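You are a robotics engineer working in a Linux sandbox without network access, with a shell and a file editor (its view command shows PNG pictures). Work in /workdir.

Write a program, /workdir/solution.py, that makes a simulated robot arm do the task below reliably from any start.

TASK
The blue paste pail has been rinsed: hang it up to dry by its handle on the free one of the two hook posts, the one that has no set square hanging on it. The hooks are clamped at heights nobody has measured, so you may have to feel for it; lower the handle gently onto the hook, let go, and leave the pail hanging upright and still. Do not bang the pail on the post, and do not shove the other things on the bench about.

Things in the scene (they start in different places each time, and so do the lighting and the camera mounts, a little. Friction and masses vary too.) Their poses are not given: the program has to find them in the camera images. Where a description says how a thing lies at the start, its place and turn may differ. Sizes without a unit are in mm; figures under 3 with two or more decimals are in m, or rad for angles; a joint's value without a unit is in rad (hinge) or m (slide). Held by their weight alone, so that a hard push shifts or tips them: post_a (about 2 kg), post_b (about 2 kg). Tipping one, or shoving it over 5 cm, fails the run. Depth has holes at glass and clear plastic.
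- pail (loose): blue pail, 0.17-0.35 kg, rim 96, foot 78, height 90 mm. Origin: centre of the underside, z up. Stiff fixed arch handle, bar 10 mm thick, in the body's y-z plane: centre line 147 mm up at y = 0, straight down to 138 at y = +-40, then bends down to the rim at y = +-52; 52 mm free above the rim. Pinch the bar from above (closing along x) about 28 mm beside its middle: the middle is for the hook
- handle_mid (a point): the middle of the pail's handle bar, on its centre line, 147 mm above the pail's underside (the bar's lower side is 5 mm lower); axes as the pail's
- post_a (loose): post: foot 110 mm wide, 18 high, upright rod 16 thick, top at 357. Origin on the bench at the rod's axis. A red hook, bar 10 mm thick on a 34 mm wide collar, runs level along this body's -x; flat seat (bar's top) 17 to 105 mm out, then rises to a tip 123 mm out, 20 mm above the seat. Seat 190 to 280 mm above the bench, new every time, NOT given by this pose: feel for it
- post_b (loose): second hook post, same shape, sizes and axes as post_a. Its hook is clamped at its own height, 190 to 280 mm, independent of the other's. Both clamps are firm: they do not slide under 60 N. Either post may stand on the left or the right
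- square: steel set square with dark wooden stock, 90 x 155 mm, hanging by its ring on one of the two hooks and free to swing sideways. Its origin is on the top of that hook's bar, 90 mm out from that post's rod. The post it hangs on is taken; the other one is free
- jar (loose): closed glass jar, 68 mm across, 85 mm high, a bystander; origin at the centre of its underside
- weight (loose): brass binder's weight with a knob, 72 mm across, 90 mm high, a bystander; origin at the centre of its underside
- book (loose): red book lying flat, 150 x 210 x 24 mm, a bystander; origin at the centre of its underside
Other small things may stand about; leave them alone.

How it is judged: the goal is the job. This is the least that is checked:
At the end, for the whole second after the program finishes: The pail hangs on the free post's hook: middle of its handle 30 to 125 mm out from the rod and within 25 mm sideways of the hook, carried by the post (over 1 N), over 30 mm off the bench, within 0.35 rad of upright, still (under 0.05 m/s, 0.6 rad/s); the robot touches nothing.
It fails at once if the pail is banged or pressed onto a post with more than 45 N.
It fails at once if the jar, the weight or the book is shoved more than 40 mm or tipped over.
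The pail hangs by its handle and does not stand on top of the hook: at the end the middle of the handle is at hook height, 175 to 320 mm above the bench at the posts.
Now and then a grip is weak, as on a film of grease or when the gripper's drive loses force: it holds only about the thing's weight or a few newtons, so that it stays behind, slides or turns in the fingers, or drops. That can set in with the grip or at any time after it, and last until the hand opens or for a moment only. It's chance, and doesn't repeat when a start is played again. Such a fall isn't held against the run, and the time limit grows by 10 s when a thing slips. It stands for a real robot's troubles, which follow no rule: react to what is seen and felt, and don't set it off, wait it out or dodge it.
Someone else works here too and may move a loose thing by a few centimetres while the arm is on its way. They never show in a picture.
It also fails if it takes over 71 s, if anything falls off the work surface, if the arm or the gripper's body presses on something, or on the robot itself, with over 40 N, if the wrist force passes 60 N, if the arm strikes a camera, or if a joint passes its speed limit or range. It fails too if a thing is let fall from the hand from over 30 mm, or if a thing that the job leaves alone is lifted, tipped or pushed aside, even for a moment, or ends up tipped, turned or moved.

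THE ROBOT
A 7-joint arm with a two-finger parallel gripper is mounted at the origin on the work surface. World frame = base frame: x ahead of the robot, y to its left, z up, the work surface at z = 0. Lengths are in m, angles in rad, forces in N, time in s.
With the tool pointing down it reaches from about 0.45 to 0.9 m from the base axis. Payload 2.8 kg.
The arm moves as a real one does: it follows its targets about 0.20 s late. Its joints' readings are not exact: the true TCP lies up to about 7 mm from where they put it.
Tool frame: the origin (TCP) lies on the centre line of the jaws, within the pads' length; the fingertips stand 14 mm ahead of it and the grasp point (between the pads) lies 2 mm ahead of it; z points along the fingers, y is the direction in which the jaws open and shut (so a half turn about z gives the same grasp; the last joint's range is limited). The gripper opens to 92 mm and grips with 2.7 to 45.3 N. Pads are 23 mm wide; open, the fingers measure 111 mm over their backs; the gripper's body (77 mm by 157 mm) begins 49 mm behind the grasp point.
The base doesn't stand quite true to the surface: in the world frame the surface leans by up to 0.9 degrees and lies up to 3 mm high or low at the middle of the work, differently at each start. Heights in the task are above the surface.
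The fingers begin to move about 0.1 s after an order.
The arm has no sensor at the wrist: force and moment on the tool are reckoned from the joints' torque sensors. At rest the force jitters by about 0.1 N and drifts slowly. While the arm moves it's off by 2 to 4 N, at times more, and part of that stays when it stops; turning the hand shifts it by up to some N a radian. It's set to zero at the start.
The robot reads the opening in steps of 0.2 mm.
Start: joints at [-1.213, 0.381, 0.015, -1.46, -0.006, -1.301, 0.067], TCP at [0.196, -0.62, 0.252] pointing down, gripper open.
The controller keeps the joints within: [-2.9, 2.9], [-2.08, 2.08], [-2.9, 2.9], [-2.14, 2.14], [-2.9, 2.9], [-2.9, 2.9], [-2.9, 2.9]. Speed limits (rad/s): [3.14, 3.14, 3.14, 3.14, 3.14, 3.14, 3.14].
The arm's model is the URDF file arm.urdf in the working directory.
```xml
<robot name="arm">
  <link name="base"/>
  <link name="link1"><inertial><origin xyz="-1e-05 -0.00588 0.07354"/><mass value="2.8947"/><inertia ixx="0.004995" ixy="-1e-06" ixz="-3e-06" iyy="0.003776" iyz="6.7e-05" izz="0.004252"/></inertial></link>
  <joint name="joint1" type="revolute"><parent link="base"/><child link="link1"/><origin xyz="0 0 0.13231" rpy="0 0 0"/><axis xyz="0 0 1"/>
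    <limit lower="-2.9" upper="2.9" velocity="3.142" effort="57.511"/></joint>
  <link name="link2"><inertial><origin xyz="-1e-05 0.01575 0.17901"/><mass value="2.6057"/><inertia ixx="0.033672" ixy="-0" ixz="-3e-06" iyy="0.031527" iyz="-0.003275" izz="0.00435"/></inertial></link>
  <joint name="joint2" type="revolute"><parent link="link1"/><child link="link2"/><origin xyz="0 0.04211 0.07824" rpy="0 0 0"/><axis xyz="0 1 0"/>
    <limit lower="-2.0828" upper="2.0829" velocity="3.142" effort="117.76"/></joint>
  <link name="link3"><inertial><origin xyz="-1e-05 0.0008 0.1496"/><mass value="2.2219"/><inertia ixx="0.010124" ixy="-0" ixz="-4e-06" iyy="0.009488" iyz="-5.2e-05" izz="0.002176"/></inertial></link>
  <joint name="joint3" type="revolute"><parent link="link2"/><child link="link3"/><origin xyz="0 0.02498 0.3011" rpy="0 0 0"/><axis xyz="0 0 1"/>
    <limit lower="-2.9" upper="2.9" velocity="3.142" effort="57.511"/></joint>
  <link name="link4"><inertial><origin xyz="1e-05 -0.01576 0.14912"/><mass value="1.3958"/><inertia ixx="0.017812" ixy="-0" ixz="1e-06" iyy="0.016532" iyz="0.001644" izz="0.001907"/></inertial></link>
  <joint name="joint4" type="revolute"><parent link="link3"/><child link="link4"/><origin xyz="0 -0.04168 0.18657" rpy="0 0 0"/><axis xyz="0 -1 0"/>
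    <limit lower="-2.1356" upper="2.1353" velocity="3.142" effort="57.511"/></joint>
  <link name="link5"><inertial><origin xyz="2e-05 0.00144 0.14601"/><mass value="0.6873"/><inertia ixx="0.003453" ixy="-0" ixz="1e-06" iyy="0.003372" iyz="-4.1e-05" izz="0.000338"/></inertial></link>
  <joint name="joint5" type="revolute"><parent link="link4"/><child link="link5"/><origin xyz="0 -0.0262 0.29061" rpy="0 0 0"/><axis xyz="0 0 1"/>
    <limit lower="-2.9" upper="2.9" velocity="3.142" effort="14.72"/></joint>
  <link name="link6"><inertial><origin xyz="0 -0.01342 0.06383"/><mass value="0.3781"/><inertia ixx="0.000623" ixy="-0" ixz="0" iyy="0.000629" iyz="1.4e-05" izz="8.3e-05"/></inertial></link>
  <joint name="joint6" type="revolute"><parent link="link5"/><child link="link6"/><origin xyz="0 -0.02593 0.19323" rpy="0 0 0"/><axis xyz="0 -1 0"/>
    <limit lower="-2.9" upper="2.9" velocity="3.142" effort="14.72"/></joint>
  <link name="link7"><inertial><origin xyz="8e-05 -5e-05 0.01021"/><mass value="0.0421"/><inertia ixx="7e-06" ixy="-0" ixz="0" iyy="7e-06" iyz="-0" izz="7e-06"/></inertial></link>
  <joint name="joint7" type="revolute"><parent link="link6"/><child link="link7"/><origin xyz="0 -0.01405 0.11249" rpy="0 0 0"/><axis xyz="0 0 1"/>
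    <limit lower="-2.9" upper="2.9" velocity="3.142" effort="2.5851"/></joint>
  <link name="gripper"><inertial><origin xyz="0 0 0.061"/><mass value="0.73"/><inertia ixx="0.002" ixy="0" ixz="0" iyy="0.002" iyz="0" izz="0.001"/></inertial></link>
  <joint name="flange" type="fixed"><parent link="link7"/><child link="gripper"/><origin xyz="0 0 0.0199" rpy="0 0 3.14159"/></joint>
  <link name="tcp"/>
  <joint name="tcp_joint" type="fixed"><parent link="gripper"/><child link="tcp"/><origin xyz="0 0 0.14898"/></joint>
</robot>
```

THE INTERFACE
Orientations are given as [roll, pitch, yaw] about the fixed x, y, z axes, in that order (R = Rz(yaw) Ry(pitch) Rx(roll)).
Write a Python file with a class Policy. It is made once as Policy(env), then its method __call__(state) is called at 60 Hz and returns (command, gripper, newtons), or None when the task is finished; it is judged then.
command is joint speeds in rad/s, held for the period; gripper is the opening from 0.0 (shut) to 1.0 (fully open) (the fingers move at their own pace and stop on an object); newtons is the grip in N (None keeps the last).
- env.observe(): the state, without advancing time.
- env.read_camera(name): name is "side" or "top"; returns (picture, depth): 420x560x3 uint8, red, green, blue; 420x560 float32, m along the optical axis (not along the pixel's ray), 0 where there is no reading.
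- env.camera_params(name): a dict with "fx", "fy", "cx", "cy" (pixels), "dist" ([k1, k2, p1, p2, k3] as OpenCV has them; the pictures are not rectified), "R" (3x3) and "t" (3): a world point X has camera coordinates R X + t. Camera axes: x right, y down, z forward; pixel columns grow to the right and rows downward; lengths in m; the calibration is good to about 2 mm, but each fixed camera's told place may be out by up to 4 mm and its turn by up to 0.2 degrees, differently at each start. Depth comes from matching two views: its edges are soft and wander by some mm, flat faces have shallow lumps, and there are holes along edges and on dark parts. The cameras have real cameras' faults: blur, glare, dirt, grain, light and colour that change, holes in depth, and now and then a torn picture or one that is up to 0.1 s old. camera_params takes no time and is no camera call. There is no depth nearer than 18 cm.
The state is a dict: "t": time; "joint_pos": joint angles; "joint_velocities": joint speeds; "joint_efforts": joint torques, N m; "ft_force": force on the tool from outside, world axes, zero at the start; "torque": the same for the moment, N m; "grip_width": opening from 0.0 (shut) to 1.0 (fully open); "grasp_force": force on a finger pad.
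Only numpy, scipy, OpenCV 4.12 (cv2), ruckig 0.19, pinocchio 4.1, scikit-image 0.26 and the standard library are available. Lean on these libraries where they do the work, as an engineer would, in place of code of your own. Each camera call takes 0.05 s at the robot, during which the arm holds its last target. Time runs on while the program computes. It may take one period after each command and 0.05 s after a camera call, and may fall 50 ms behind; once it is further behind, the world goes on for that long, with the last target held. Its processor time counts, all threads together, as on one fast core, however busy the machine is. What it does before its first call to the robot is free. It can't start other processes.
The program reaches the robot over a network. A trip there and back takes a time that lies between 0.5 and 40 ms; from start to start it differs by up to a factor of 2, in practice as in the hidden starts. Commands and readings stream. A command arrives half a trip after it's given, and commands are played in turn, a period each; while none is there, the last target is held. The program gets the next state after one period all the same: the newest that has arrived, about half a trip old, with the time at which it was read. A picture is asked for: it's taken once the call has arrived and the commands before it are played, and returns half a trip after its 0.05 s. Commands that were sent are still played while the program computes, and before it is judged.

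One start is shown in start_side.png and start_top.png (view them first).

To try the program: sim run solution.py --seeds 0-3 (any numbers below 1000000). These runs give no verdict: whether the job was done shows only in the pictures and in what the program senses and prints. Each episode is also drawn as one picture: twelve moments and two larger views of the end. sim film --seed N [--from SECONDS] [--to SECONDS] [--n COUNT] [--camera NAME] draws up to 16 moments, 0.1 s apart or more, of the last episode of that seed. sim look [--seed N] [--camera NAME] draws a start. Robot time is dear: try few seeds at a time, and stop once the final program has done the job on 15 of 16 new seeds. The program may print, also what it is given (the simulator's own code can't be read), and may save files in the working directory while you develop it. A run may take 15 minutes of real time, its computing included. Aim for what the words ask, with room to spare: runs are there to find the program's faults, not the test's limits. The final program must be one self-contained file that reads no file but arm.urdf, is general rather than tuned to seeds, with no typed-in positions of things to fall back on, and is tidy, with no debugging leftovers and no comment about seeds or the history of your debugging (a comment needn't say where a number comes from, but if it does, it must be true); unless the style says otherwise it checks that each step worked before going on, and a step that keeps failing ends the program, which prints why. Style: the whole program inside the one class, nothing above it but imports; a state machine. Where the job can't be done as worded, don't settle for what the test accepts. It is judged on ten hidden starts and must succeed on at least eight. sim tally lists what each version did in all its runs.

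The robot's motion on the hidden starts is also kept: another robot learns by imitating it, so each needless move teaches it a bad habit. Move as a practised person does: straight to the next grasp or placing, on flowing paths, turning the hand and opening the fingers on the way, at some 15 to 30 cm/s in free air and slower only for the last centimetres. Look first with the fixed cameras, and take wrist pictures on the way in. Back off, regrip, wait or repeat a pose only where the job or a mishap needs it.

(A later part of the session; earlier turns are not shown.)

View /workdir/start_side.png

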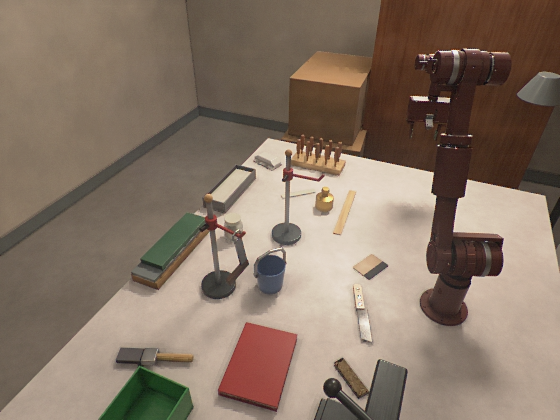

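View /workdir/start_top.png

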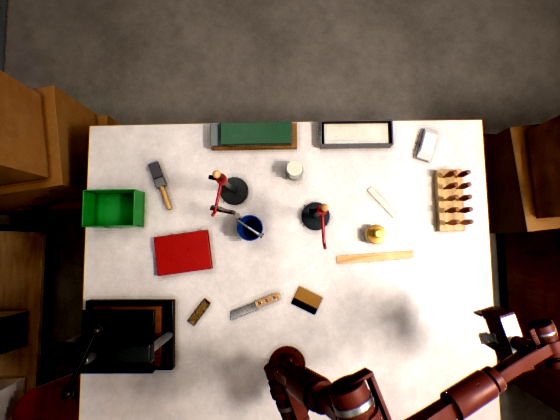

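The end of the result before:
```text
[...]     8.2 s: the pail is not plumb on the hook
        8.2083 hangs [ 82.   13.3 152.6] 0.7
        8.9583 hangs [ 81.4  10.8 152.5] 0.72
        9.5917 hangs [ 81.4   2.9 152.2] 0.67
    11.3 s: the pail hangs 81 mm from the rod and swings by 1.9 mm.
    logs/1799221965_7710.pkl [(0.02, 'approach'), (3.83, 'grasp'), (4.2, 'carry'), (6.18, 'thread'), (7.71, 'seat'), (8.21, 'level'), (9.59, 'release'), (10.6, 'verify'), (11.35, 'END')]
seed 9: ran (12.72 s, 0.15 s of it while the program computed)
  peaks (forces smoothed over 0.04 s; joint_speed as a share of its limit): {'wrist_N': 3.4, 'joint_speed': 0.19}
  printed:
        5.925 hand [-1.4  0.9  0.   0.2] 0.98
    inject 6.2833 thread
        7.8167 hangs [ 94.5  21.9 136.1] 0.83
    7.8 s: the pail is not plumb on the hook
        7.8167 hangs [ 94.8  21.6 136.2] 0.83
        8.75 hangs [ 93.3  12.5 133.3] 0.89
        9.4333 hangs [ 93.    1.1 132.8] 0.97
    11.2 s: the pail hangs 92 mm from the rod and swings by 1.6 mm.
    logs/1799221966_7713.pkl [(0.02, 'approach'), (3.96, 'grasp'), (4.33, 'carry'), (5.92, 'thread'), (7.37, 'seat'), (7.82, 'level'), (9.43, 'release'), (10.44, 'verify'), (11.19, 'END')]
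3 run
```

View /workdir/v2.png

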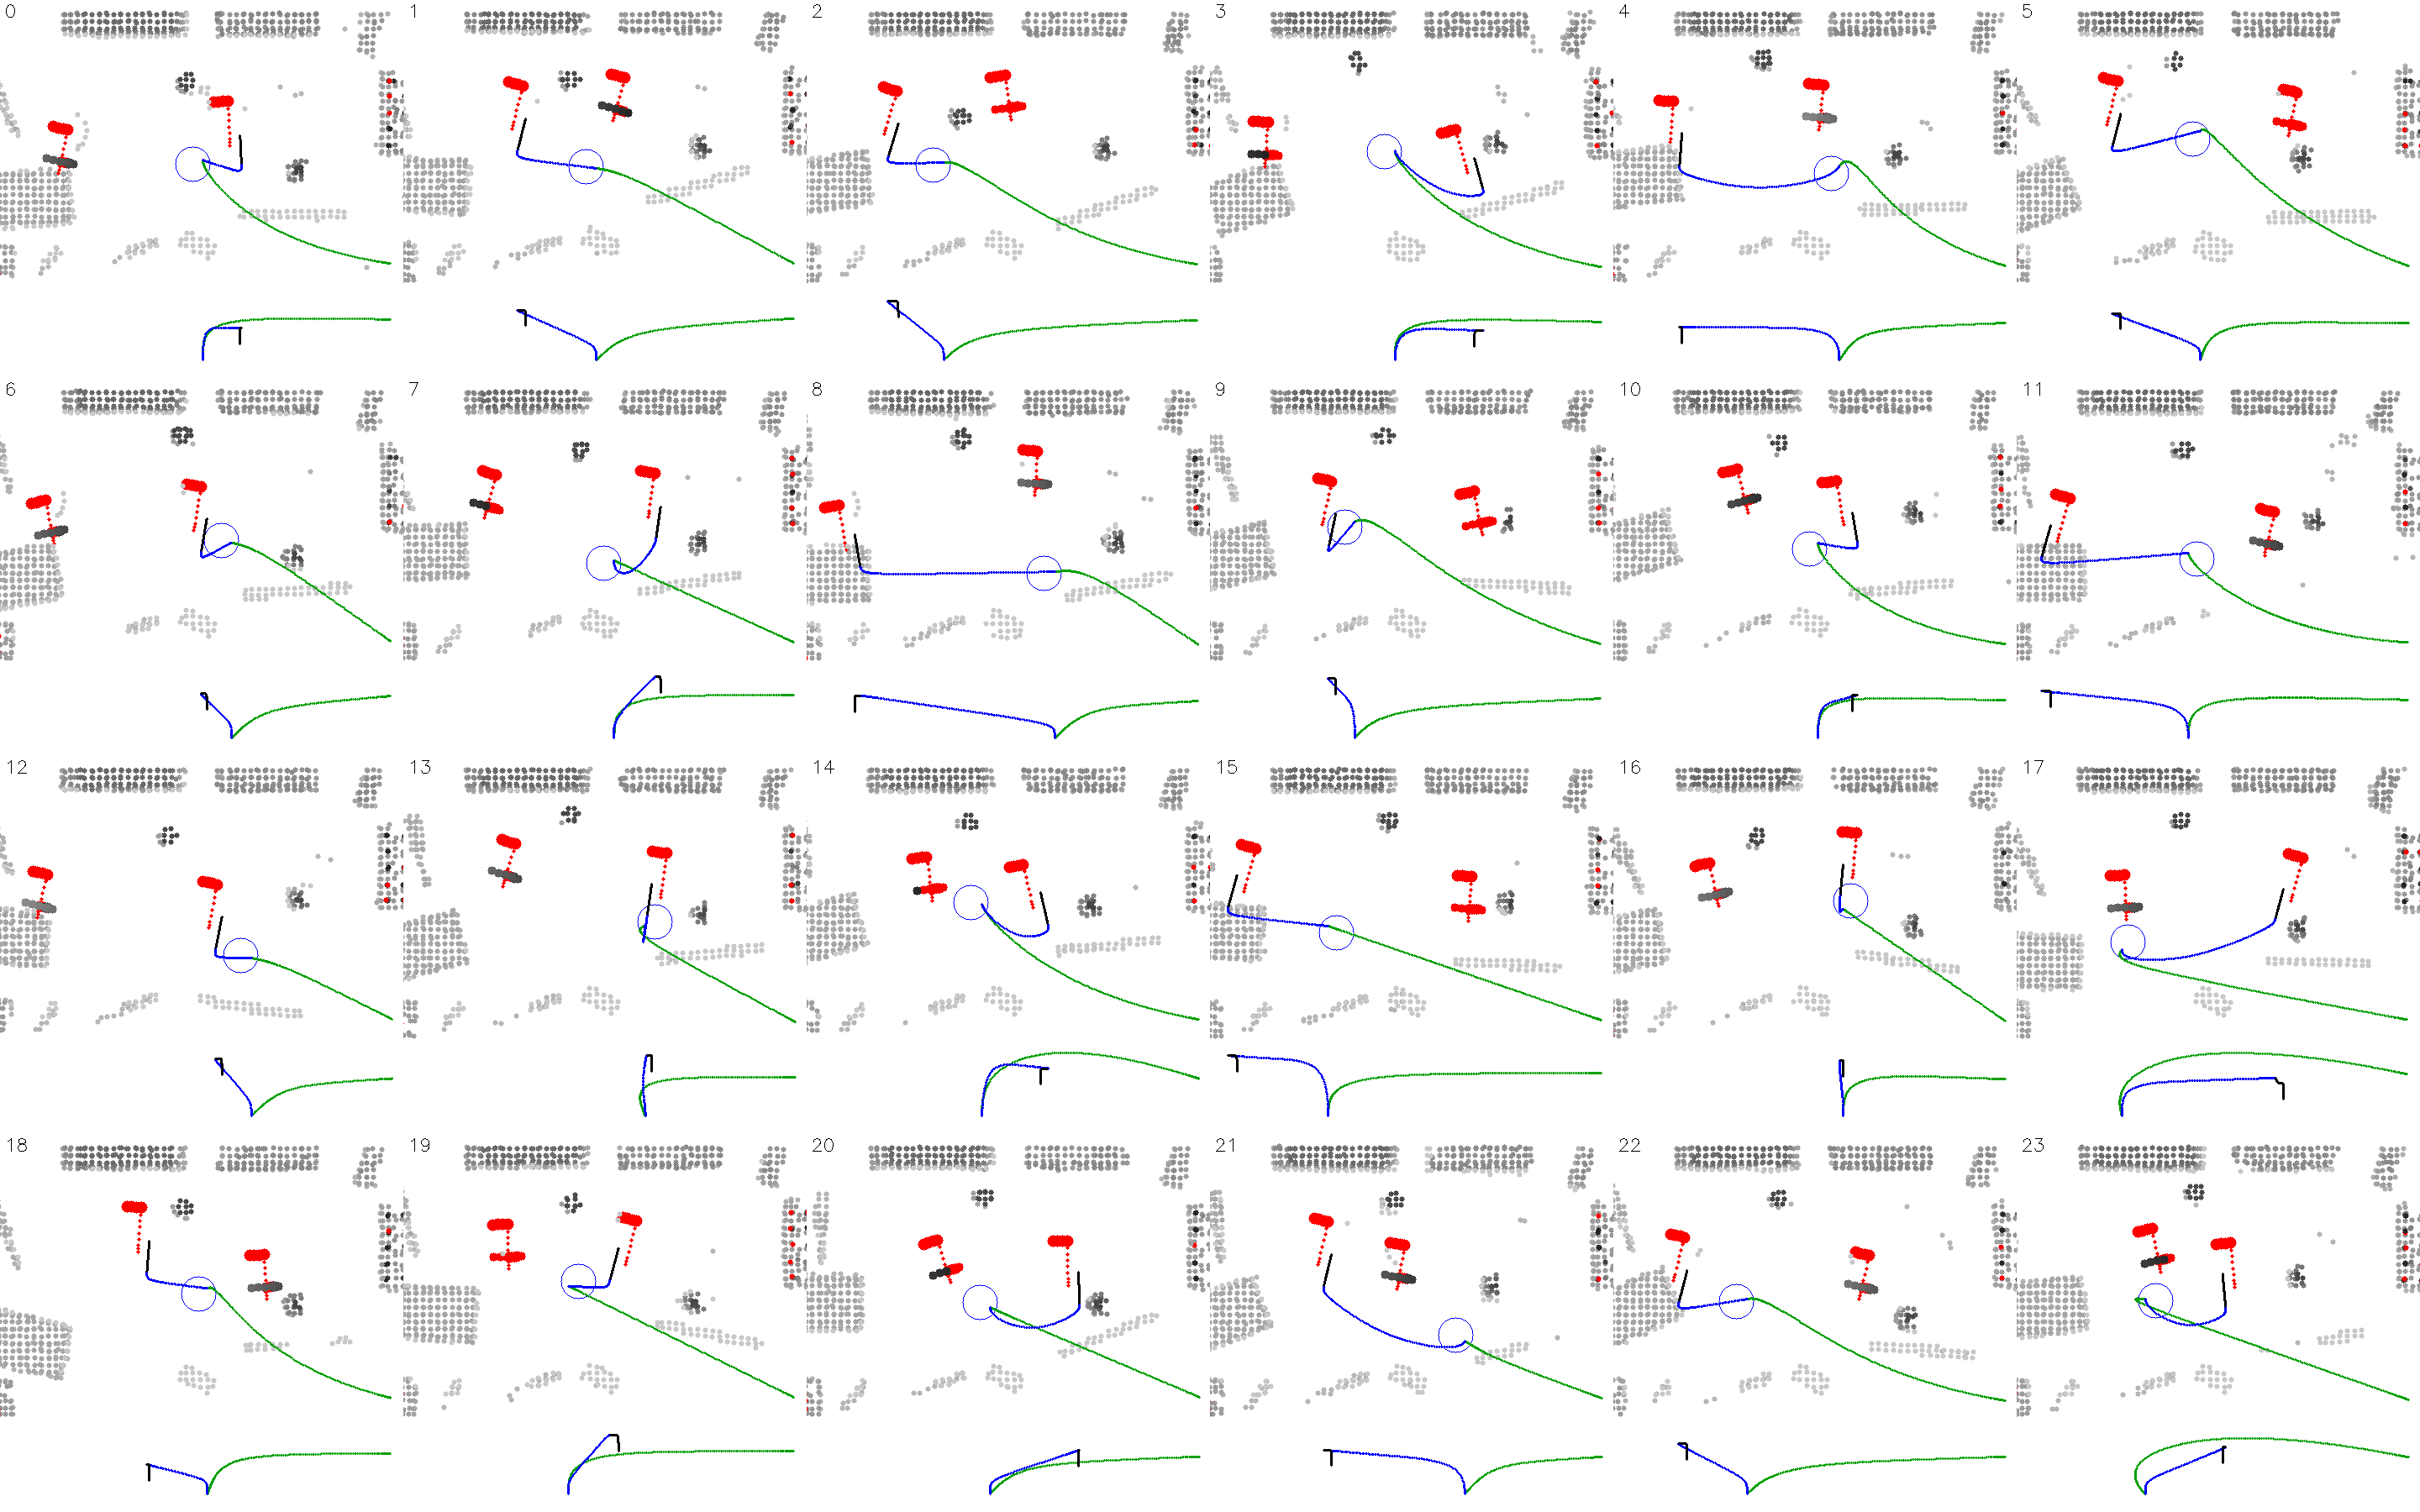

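```bash
cd /workdir; sed -n 1,480p solution.py
```

```bash
cd /workdir; sed -n 480,830p solution.py
```

```bash
cd /workdir; sed -n '830,$p' solution.py; awk 'length>120' solution.py | wc -l
```

```text
from collections import Counter, deque
from itertools import product
from types import SimpleNamespace

import cv2
import numpy as np
import pinocchio as pin
from scipy import ndimage
from scipy.interpolate import BSpline, CubicHermiteSpline, CubicSpline
from scipy.optimize import lsq_linear
from scipy.spatial.transform import Rotation


class Policy:
    """Hangs the pail on the free hook.

    A state machine: each state is a generator method that yields once per control period and
    returns the next state. Poses are in the bench frame, the world frame levelled to the bench top.
    A post's frame has its x axis along the hook, from the rod to the tip.
    """

    DT = 1 / 60
    TIME_LIMIT = 68.0
    MAX_TRIES = 4

    # Sizes, m.
    BAR = 0.005                                         # radius of the hook and of the handle
    FOOT, RIM = (0.039, 0.0), (0.048, 0.09)             # the pail's (radius, height)
    CENTRE = np.array([0.0, 0.0, 0.045])                # of the pail's body
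    TAPER = (RIM[0] - FOOT[0]) / RIM[1]
    WALL = 0.002                                        # about the thickness of its wall
    ARCH = ((0.0, 0.04, 0.052), (0.147, 0.138, 0.09))   # the handle's centre line: y, z
    BALL, BALL_CENTRE = 0.012, np.array([0.0, 0.0, 0.345])  # the knob on a post's rod
    OPENING = 0.092
    WORK = ((0.2, -0.55, 0.0), (0.9, 0.55, 0.4))       # the part of the bench that is searched
    MIDDLE = np.array([0.55, 0.0, 0.0])

    # Weights of red, green and blue that make a part stand out from its background.
    RED, TAN, BLUE = (1.0, -0.7, -0.3), (1.0, 0.0, -1.0), (-0.5, -0.5, 1.0)
    DARK, DARK_BLUE = (-0.33, -0.33, -0.33), (-0.7, -0.5, 0.7)
    BLEED = 0.0008          # the bright bench makes outlines look this much smaller

    # The arm.
    HOME = np.array([-1.213, 0.381, 0.015, -1.46, -0.006, -1.301, 0.067])
    TOP_SPEEDS = np.array([1.8, 1.8, 0.15, 1.8, 2.2, 2.2, 2.2])     # the elbow is hardly let swivel
    SHOULDER = np.array([0.0, 0.0, 0.2106])
    WRIST, WRIST_OFFSET = 0.281, 0.04   # from the TCP back to the wrist, and from there across to the forearm
    FOLDED = 0.479          # from the shoulder to the wrist with the elbow at its limit
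    STIFFNESS = 4000.0      # N/m, of the arm pressing the pail on a hook

    # The job.
    PINCH = 0.029           # where the handle is held, beside its middle
    WIDE, AJAR = 0.064, 0.036   # finger openings for picking up and for letting go
    FIRM, LIGHT = 42.0, 7.0     # grips, N
    # Choices: (the hand's lean, the handle's final distance from the rod, cost).
    LEANS = ((0.42, 0.086, 0.0), (0.3, 0.091, 0.006), (0.55, 0.084, 0.006), (0.12, 0.096, 0.03), (0.8, 0.084, 0.04))
    THREAD_LIFT = 0.032     # height above the hanging pose that centres the hook between rim and handle
    # Choices for the last look: (the handle's distance from the rod, its height above the hanging pose, cost).
    GATES = ((0.175, THREAD_LIFT, 0.0), (0.158, THREAD_LIFT, 0.008), (0.18, THREAD_LIFT + 0.014, 0.012))
    FEEL_ABOVE, FEEL_BELOW = 0.009, 0.012   # the seat is felt for within these of where it was seen
    ASIDE_HEIGHT = 0.35
    PLUMB = 0.007           # how far the pail's body may be beside the hook when it is let go
    SWING_PERIOD = 0.75
    STILL = 0.0035          # a swing of the pail's body by this much is about 0.3 rad/s
    UP = np.array([0.0, 0.0, 1.0])

    def __init__(self, env):
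        self.env = env
        self.model = pin.buildModelFromUrdf("arm.urdf")
        self.data = self.model.createData()
        self.tcp_frame = self.model.getFrameId("tcp")
        self.cameras = {name: self.make_camera(name) for name in ("top", "side")}
        self.base = pin.SE3.Identity()
        self.state = self.joints = self.target = self.path = None
        self.clock, self.pace = 0.0, 1.0
        self.opening, self.newtons = self.OPENING, self.FIRM
        self.forces, self.squeezes, self.trail = deque(maxlen=30), deque(maxlen=4), deque(maxlen=5)
        self.free = self.taken = self.pail = self.grip = self.clutter = self.flat_things = None
        self.tries = Counter()
        self.running = self.survey()

    def __call__(self, state):
        self.state = state
        self.forces.append(np.array(state["ft_force"]))
        self.squeezes.append(state["grasp_force"])
        self.trail.append(np.array(state["joint_pos"]))
        if self.joints is None:
            # The controller's targets start at the home pose, which the first readings miss by the joints' play.
            read = np.array(state["joint_pos"], float)
            self.joints = self.HOME.copy() if np.abs(read - self.HOME).max() < 0.006 else read
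        if state["t"] > self.TIME_LIMIT:
            print("Giving up: out of time.")
            return None
        while True:
            try:
                next(self.running)
                break
            except StopIteration as end:
                if end.value is None:
                    return None
                self.enter(end.value)
        return self.joint_speeds(), self.opening / self.OPENING, self.newtons

    def enter(self, state):
        self.running = state()

    def retry(self, problem, state):
        """The state to go to after a problem; the same problem too often ends the program."""
        self.tries[problem] += 1
        if self.tries[problem] >= self.MAX_TRIES:
            print(f"Giving up: {problem}, {self.MAX_TRIES} times.")
            return None
        print(f"{self.state['t']:.1f} s: {problem}")
        return state

    # ------------------------------------------------------------------ states

    def survey(self):
        """Find the bench, the posts, the set square and the pail."""
        yield
        views = self.take_both()
        self.cameras_as_told()
        self.level_cameras(views)
        rods = self.find_rods(views, self.WORK, 2)
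        if len(rods) < 2:
            return self.retry("cannot see two posts", self.survey)
        yaws, seats = np.arange(-np.pi, np.pi, 0.06), np.arange(0.184, 0.29, 0.005)
        posts, supports = zip(*[self.fit_post(views, self.find_hook(views, rod, yaws, seats)) for rod in rods])
        if min(supports) < 0.45:
            return self.retry("cannot make out the hooks", self.survey)
        posts = self.adjust_cameras(views, posts)
        self.pail, support = self.find_pail(views)
        if support < 0.35:
            return self.retry("cannot see the pail", self.survey)
        signs = [self.square_evidence(views, post, self.pail) for post in posts]
        if abs(signs[0] - signs[1]) < 0.25:
            return self.retry("cannot tell which hook is free", self.survey)
        self.free, self.taken = posts[np.argmin(signs)], posts[np.argmax(signs)]
        self.clutter, self.flat_things = self.find_clutter(views), self.find_flat_things(views[0])
        self.target = self.tcp_at(self.joints)
        return self.approach

    def approach(self):
        """Bring the open fingers to the pail, making sure on the way that nothing has been moved."""
        self.grip = self.choose_grip() if self.tilt_of(self.pail) < 0.5 else self.choose_righting_grip()
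        self.opening, self.newtons = self.grip.opening, self.grip.newtons
        self.start(self.plan_approach())
        checked = self.path.length < 0.1
        while self.moving() or not self.arrived():
            if self.bumped(10.0):
                yield from self.back_off(0.06)
                return self.retry("touched something on the way to the pail", self.locate)
            if not checked and self.remaining() < 0.065:
                checked = True
                view = self.take("side")
                if not (self.pail_in_place([view]) and self.post_in_place(view, self.free)
                        and self.post_in_place(view, self.taken)):
                    yield from self.brake()
                    return self.retry("something has been moved", self.locate)
            yield
        return self.grasp

    def grasp(self):
        """Close the fingers, and look over the bench meanwhile."""
        def holding():
            return abs(self.width() - self.grip.width) < 0.003 + 0.05 * self.grip.width

        self.opening = 0.0
        yield
        views = self.take_both()
        in_place = self.pail_in_place(views)
        self.track_scene(views)
        yield from self.wait(1.0, until=lambda: self.dropped() or holding() and self.squeezing())
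        if not (in_place and holding()):
            yield from self.let_go(self.grip.opening)
            yield from self.back_off(0.06)
            return self.retry("missed the pail", self.locate)
        if self.tilt_of(self.pail) > 0.5:
            return self.stand_up
        self.grip.hand = self.grip.pail.inverse() * self.measured_tcp()
        return self.carry

    def carry(self):
        """Take the pail to the gate in front of the hook's tip."""
        self.start(self.plan_carry())
        while self.moving():
            if self.dropped():
                return self.recover
            if not self.squeezing():
                yield from self.brake()
                return self.retry("the grip is weak", self.set_down)
            if self.bumped(10.0):
                yield from self.retrace(0.03)
                return self.retry("touched something with the pail", self.inspect)
            yield
        view = self.take("side")
        shift = self.shift_in_hand([view])
        if shift is None or not self.post_in_place(view, self.free):
            self.halt()
            return self.inspect
        self.grip.ahead = shift[0]
        return self.thread

    def inspect(self):
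        """At rest, see whether the post stands where it did and the pail is still held as it was taken."""
        yield from self.wait(0.25)
        if self.dropped():
            return self.recover
        views = self.take_both()
        self.pail = views[-1].tcp * self.grip.hand.inverse()
        self.track_scene(views)
        shift = self.shift_in_hand(views)
        if shift is None:
            return self.retry("the pail has slipped in the fingers", self.set_down)
        self.grip.ahead = shift[0]
        gate = self.pail_on_hook(*self.grip.gate) * self.grip.hand
        off = (self.target.translation - gate.translation) @ self.free.pose.rotation
        if np.hypot(off[1], off[2]) > 0.008 or abs(off[0]) > 0.02:
            return self.retry("the pail is not in front of the hook", self.carry)
        return self.thread

    def thread(self):
        """Pass the handle over the hook's tip and start down towards the seat."""
        self.start(self.plan_thread())
        while self.remaining() > self.FEEL_ABOVE + self.FEEL_BELOW:
            if self.dropped():
                return self.recover
            if self.bumped(6.0):
                yield from self.retrace(self.path.length)
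                return self.retry("the handle caught on the hook", self.inspect)
            yield
        return self.seat

    def seat(self):
        """Lower until the hook is felt, and stay just there: pressing on would tilt the pail about the hook."""
        felt = False
        while self.moving() and not felt:
            yield
            if self.dropped():
                return self.recover
            rise = self.force_change(15)[2]
            felt = rise > 2.2
        self.halt()
        if felt:
            self.target.translation[2] = self.measured_tcp().translation[2] + rise / self.STIFFNESS
        yield from self.wait(0.25)
        view = self.take("side")
        body = self.hangs(view)
        if not self.post_in_place(view, self.free) or not felt and body is None:
            yield from self.follow(self.plan_unthread())
            return self.retry("the handle is not on the hook", self.inspect)
        return self.release if body is None or abs(body[1]) < self.PLUMB else self.level

    def level(self):
        """The pail has turned in the fingers: turn it back about the hook, or it would swing when let go."""
        print(f"{self.state['t']:.1f} s: the pail is not plumb on the hook")
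        for _ in range(3):
            body = self.hangs(self.take("side"))
            if body is None or abs(body[1]) < self.PLUMB / 2:
                break
            yield from self.follow(self.plan_level(body[1]))
            yield from self.wait(0.3)
        return self.release

    def release(self):
        """Open the fingers and draw them off the handle."""
        yield from self.let_go(self.AJAR)
        yield from self.back_off(0.07)
        return self.verify

    def verify(self):
        """Watch the pail, a full swing at a time, until it hangs still."""
        while True:
            places, until = [], self.state["t"] + self.SWING_PERIOD
            while self.state["t"] < until:
                places.append(self.hangs(self.take("side")))
                yield
            seen = np.array([place for place in places if place is not None])
            if len(seen) <= len(places) / 2:
                return self.retry("the pail is not on the hook", self.locate)
            swing = np.sqrt(2 * seen.var(0).sum())
            if len(seen) >= len(places) - 1 and swing < self.STILL:
                print(f"{self.state['t']:.1f} s: the pail hangs {1000 * seen[:, 0].mean():.0f} mm from the rod "
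                      f"and swings by {1000 * swing:.1f} mm.")
                return None

    def set_down(self):
        """Stand a badly held pail on the nearest free part of the bench, to take it anew."""
        held = self.target * self.grip.hand.inverse()
        spots = [(self.pose(self.grip.pail.translation, self.yaw_of(held)), 0.0)]
        if np.linalg.norm((self.grip.pail.translation - held.translation)[:2]) > 0.03:
            spots = [self.find_spot(self.pose([*held.translation[:2], 0], self.yaw_of(held)), self.grip.hand)]
        self.start(self.plan_put_down([], spots, self.grip.hand))
        return (yield from self.put_down())

    def stand_up(self):
        """Raise a pail that lay on its side and stand it on a free part of the bench."""
        spots = [self.find_spot(self.grip.pail * self.pose([0, 0, 0], turn), self.grip.standing) for turn in (0, 0.8, -0.8, 1.6, -1.6)]
        self.start(self.plan_put_down(self.grip.via, spots, self.grip.standing))
        return (yield from self.put_down())

    def put_down(self):
        """Follow the path down until the bench takes the pail's weight, and let go."""
        while self.moving():
            if self.dropped():
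                return self.recover
            if self.bumped(12.0) or self.remaining() < 0.025 and self.force_change(15)[2] > 5.0:
                break
            yield
        self.halt()
        yield from self.wait(0.2)
        yield from self.let_go(self.grip.opening)
        yield from self.back_off(0.06)
        return self.retry("the pail was put down to be taken anew", self.locate)

    def recover(self):
        """The pail has left the fingers: let it come to rest and see where it is."""
        yield from self.brake()
        yield from self.let_go(self.AJAR)
        yield from self.back_off(0.05)
        yield from self.wait(0.3)
        on_hook = self.hangs(self.take("side")) is not None
        return self.retry("the pail slipped out of the fingers", self.verify if on_hook else self.locate)

    def locate(self):
        """Find the pail, at rest on the bench, and the other things again."""
        yield
        views = self.take_both()
        self.pail, support = self.find_pail(views, fallen=True)
        yield
        if support < 0.35 or not self.pail_in_place([self.take("side")], 0.005):
            return self.retry("cannot see the pail at rest on the bench", self.step_aside)
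        self.track_scene(views)
        return self.approach

    def step_aside(self):
        """Take the hand up and away from the side camera, out of its line of sight; or, once there, give the pail time."""
        if self.target.translation[2] > self.ASIDE_HEIGHT - 0.01:
            yield from self.wait(1.0)
            return self.locate
        yield from self.follow(self.plan_step_aside())
        yield from self.wait(0.2)
        return self.locate

    # ------------------------------------------------------------------ senses

    def width(self):
        return self.state["grip_width"] * self.OPENING

    def dropped(self):
        return self.width() < 0.005

    def squeezing(self):
        return max(self.squeezes) > 0.5 * self.newtons

    def force_change(self, periods):
        """The force now, less what it was a while ago: the reading's offset changes only slowly."""
        history = np.array(self.forces)
        return history[-2:].mean(0) - history[-periods - 10:][:10].mean(0)

    def bumped(self, newtons):
        return np.linalg.norm(self.force_change(12)) > newtons

    def pail_in_place(self, views, tolerance=0.008):
        seen, support = self.fit_pail(views, self.pail, (0.02, 0.02, 0, 0, 0, 0))
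        return support > 0.3 and np.linalg.norm(seen.translation - self.pail.translation) < tolerance

    def post_in_place(self, view, post):
        """False if the view shows that the post has been moved; a hidden post is taken to be in place."""
        if len(self.post_edges(view, post, 0.003)) < 16:
            return True
        seen, support = self.fit_post([view], post, seat_prior=0)
        marks = [(0, 0, 0), (0.1, 0, 0)]
        return support > 0.4 and np.linalg.norm(self.place(seen.pose, marks) - self.place(post.pose, marks), axis=1).max() < 0.008

    def shift_in_hand(self, views):
        """How far the pail's body is from where the hand should hold it, in its own frame; None if it has slipped."""
        expected = views[-1].tcp * self.grip.hand.inverse()
        seen, support = self.fit_pail(views, expected, (0.02, 0.02, 0.02, 0, 0, 0), reaches=(0.014, 0.009, 0.005, 0.003))
        shift = self.local(expected, seen.translation)
        # A picture may be a little old, so any of the hand's latest poses may account for it.
        recent = [self.local(self.tcp_at(joints) * self.grip.hand.inverse(), seen.translation) for joints in self.trail]
        sideways = min(np.hypot(y, z) for _, y, z in [shift, *recent])
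        self.note("hand", np.r_[shift, sideways], support)
        return shift if support > 0.4 and abs(shift[0]) < 0.018 and sideways < 0.01 else None

    def hangs(self, view):
        """Where the pail's body is in the free post's plan, if it hangs on the hook; otherwise None."""
        fits, pivot = [], (self.ARCH[1][0] - self.BAR) * self.UP
        for out, swung in ((0.088, 0.0), (0.088, 0.2), (0.088, -0.2), (0.06, 0.0), (0.105, 0.0)):
            guess = self.pail_on_hook(out, 0) * self.motion(0, (swung, 0, 0), pivot)
            fits.append(self.fit_pail([view], guess, (0.02, 0.001, 0.001, 0.2, 0.005, 0), pivot, (0.014, 0.008, 0.004, 0.003)))
            if fits[-1][1] > 0.6:
                break
        pail, support = max(fits, key=lambda fit: fit[1])
        body = self.local(self.free.pose, self.place(pail, self.CENTRE))
        self.note("hangs", body, support)
        return body[:2] if support > 0.25 else None

    def note(self, *a):
        pass

    def track_scene(self, views):
        """Follow the posts, should they have been moved, and map the other things anew."""
        self.free, self.taken = self.track_post(views, self.free), self.track_post(views, self.taken)
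        self.clutter = self.find_clutter(views)

    def track_post(self, views, post):
        if self.post_in_place(views[-1], post):
            return post
        centre = post.pose.translation
        for rod in self.find_rods(views, (centre - 0.08, centre + 0.08), 1):
            guess = self.find_hook(views, rod, self.yaw_of(post.pose) + np.arange(-0.6, 0.6, 0.04), [post.seat])
            seen, support = self.fit_post(views, guess, seat_prior=0)
            if support > 0.35:
                return seen
        return post

    # ------------------------------------------------------------------ planning

    def hand_on_pail(self, side, lean, facing):
        """The TCP in the pail's frame, pinching on `side` (+-1) of the handle's middle.

        The hand leans outward, which keeps its long body clear of the rod when the handle is on the hook.
        `facing` (+-1) picks one of the two grasps that are half a turn apart.
        """
        y = side * self.PINCH
        fingers = np.array([0.0, -side * np.sin(lean), -np.cos(lean)])
        jaws = np.array([facing, 0.0, 0.0])
        return pin.SE3(np.c_[np.cross(jaws, fingers), jaws, fingers],
                       np.array([0.0, y, np.interp(abs(y), *self.ARCH)]) - 0.002 * fingers)

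    def pail_on_hook(self, out, lift):
        """The pail's pose with its handle `out` from the free post's rod and `lift` above where it hangs."""
        return self.free.pose * self.pose([out, 0, self.free.seat + self.BAR - self.ARCH[1][0] + lift], np.pi)

    def obstacles(self, with_free=True):
        """Balls (x, y, z, radius) that cover the posts, the set square and the other things."""
        balls = [self.clutter]
        for post in (self.taken, self.free)[:1 + with_free]:
            level = post.seat - self.BAR
            bars = [((0, 0, 0.03), (0, 0, 0.345), 0.012), ((0, 0, level), (0, -0.04, level), 0.017),
                    ((0.02, 0, level), (0.105, 0, level), 0.006), ((0.114, 0, level + 0.01), (0.123, 0, level + 0.022), 0.006)]
            if post is self.taken:
                bars += [((0.09, 0, level), (0.09, 0.025, level - 0.125), 0.014),
                         ((0.09, 0.035, level - 0.128), (0.09, -0.04, level - 0.145), 0.012)]
            for a, b, radius in bars:
                line = np.linspace(a, b, 2 + int(np.linalg.norm(np.subtract(a, b)) / 0.02))
                balls.append(np.c_[self.place(post.pose, line), np.full(len(line), radius)])
        return np.vstack(balls)

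    def clearance(self, positions, rotations, balls, hand=None):
        """Room round the hand at each of its poses, and round the pail if it is held as `hand` says."""
        near = ((balls[:, :3] > positions.min(0) - [0.3, 0.3, 0.24 if hand else 0.09])
                & (balls[:, :3] < positions.max(0) + [0.3, 0.3, 0.5])).all(1)
        points = (balls[near, :3] - positions[:, None]) @ rotations
        distance = self.hand_distance(points, 2 * self.BAR if hand else self.WIDE)
        if hand:
            distance = np.minimum(distance, self.pail_distance(self.place(hand, points)))
        return (distance - balls[near, 3]).min(1, initial=1.0)

    def cramp(self, positions, rotations, balls, hand=None):
        """The cost, at each of the hand's poses, of a lack of room and of reach."""
        room, reach = self.clearance(positions, rotations, balls, hand), self.spare_reach(positions, rotations)
        return 50 * (np.maximum(0.035 - room, 0) ** 2 + np.maximum(0.015 - reach, 0) ** 2) + 20 * np.maximum(0.008 - room, 0)

    @staticmethod
    def stacked(poses):
        return np.array([pose.translation for pose in poses]), np.array([pose.rotation for pose in poses])

    def spare_reach(self, positions, rotations):
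        """How much nearer the shoulder the wrist could come before the elbow is folded to its limit."""
        fingers = rotations[:, :, 2]
        wrists = positions - self.WRIST * fingers
        forearms = self.unit(wrists * [1, 1, 0]) - 0.7 * self.UP
        wrists += self.WRIST_OFFSET * self.unit(np.cross(forearms, fingers))
        return np.linalg.norm(wrists - self.SHOULDER, axis=1) - self.FOLDED

    def twist(self, poses):
        """The cost of turning the last joint far, and near its limits, as the hand goes on through `poses`."""
```

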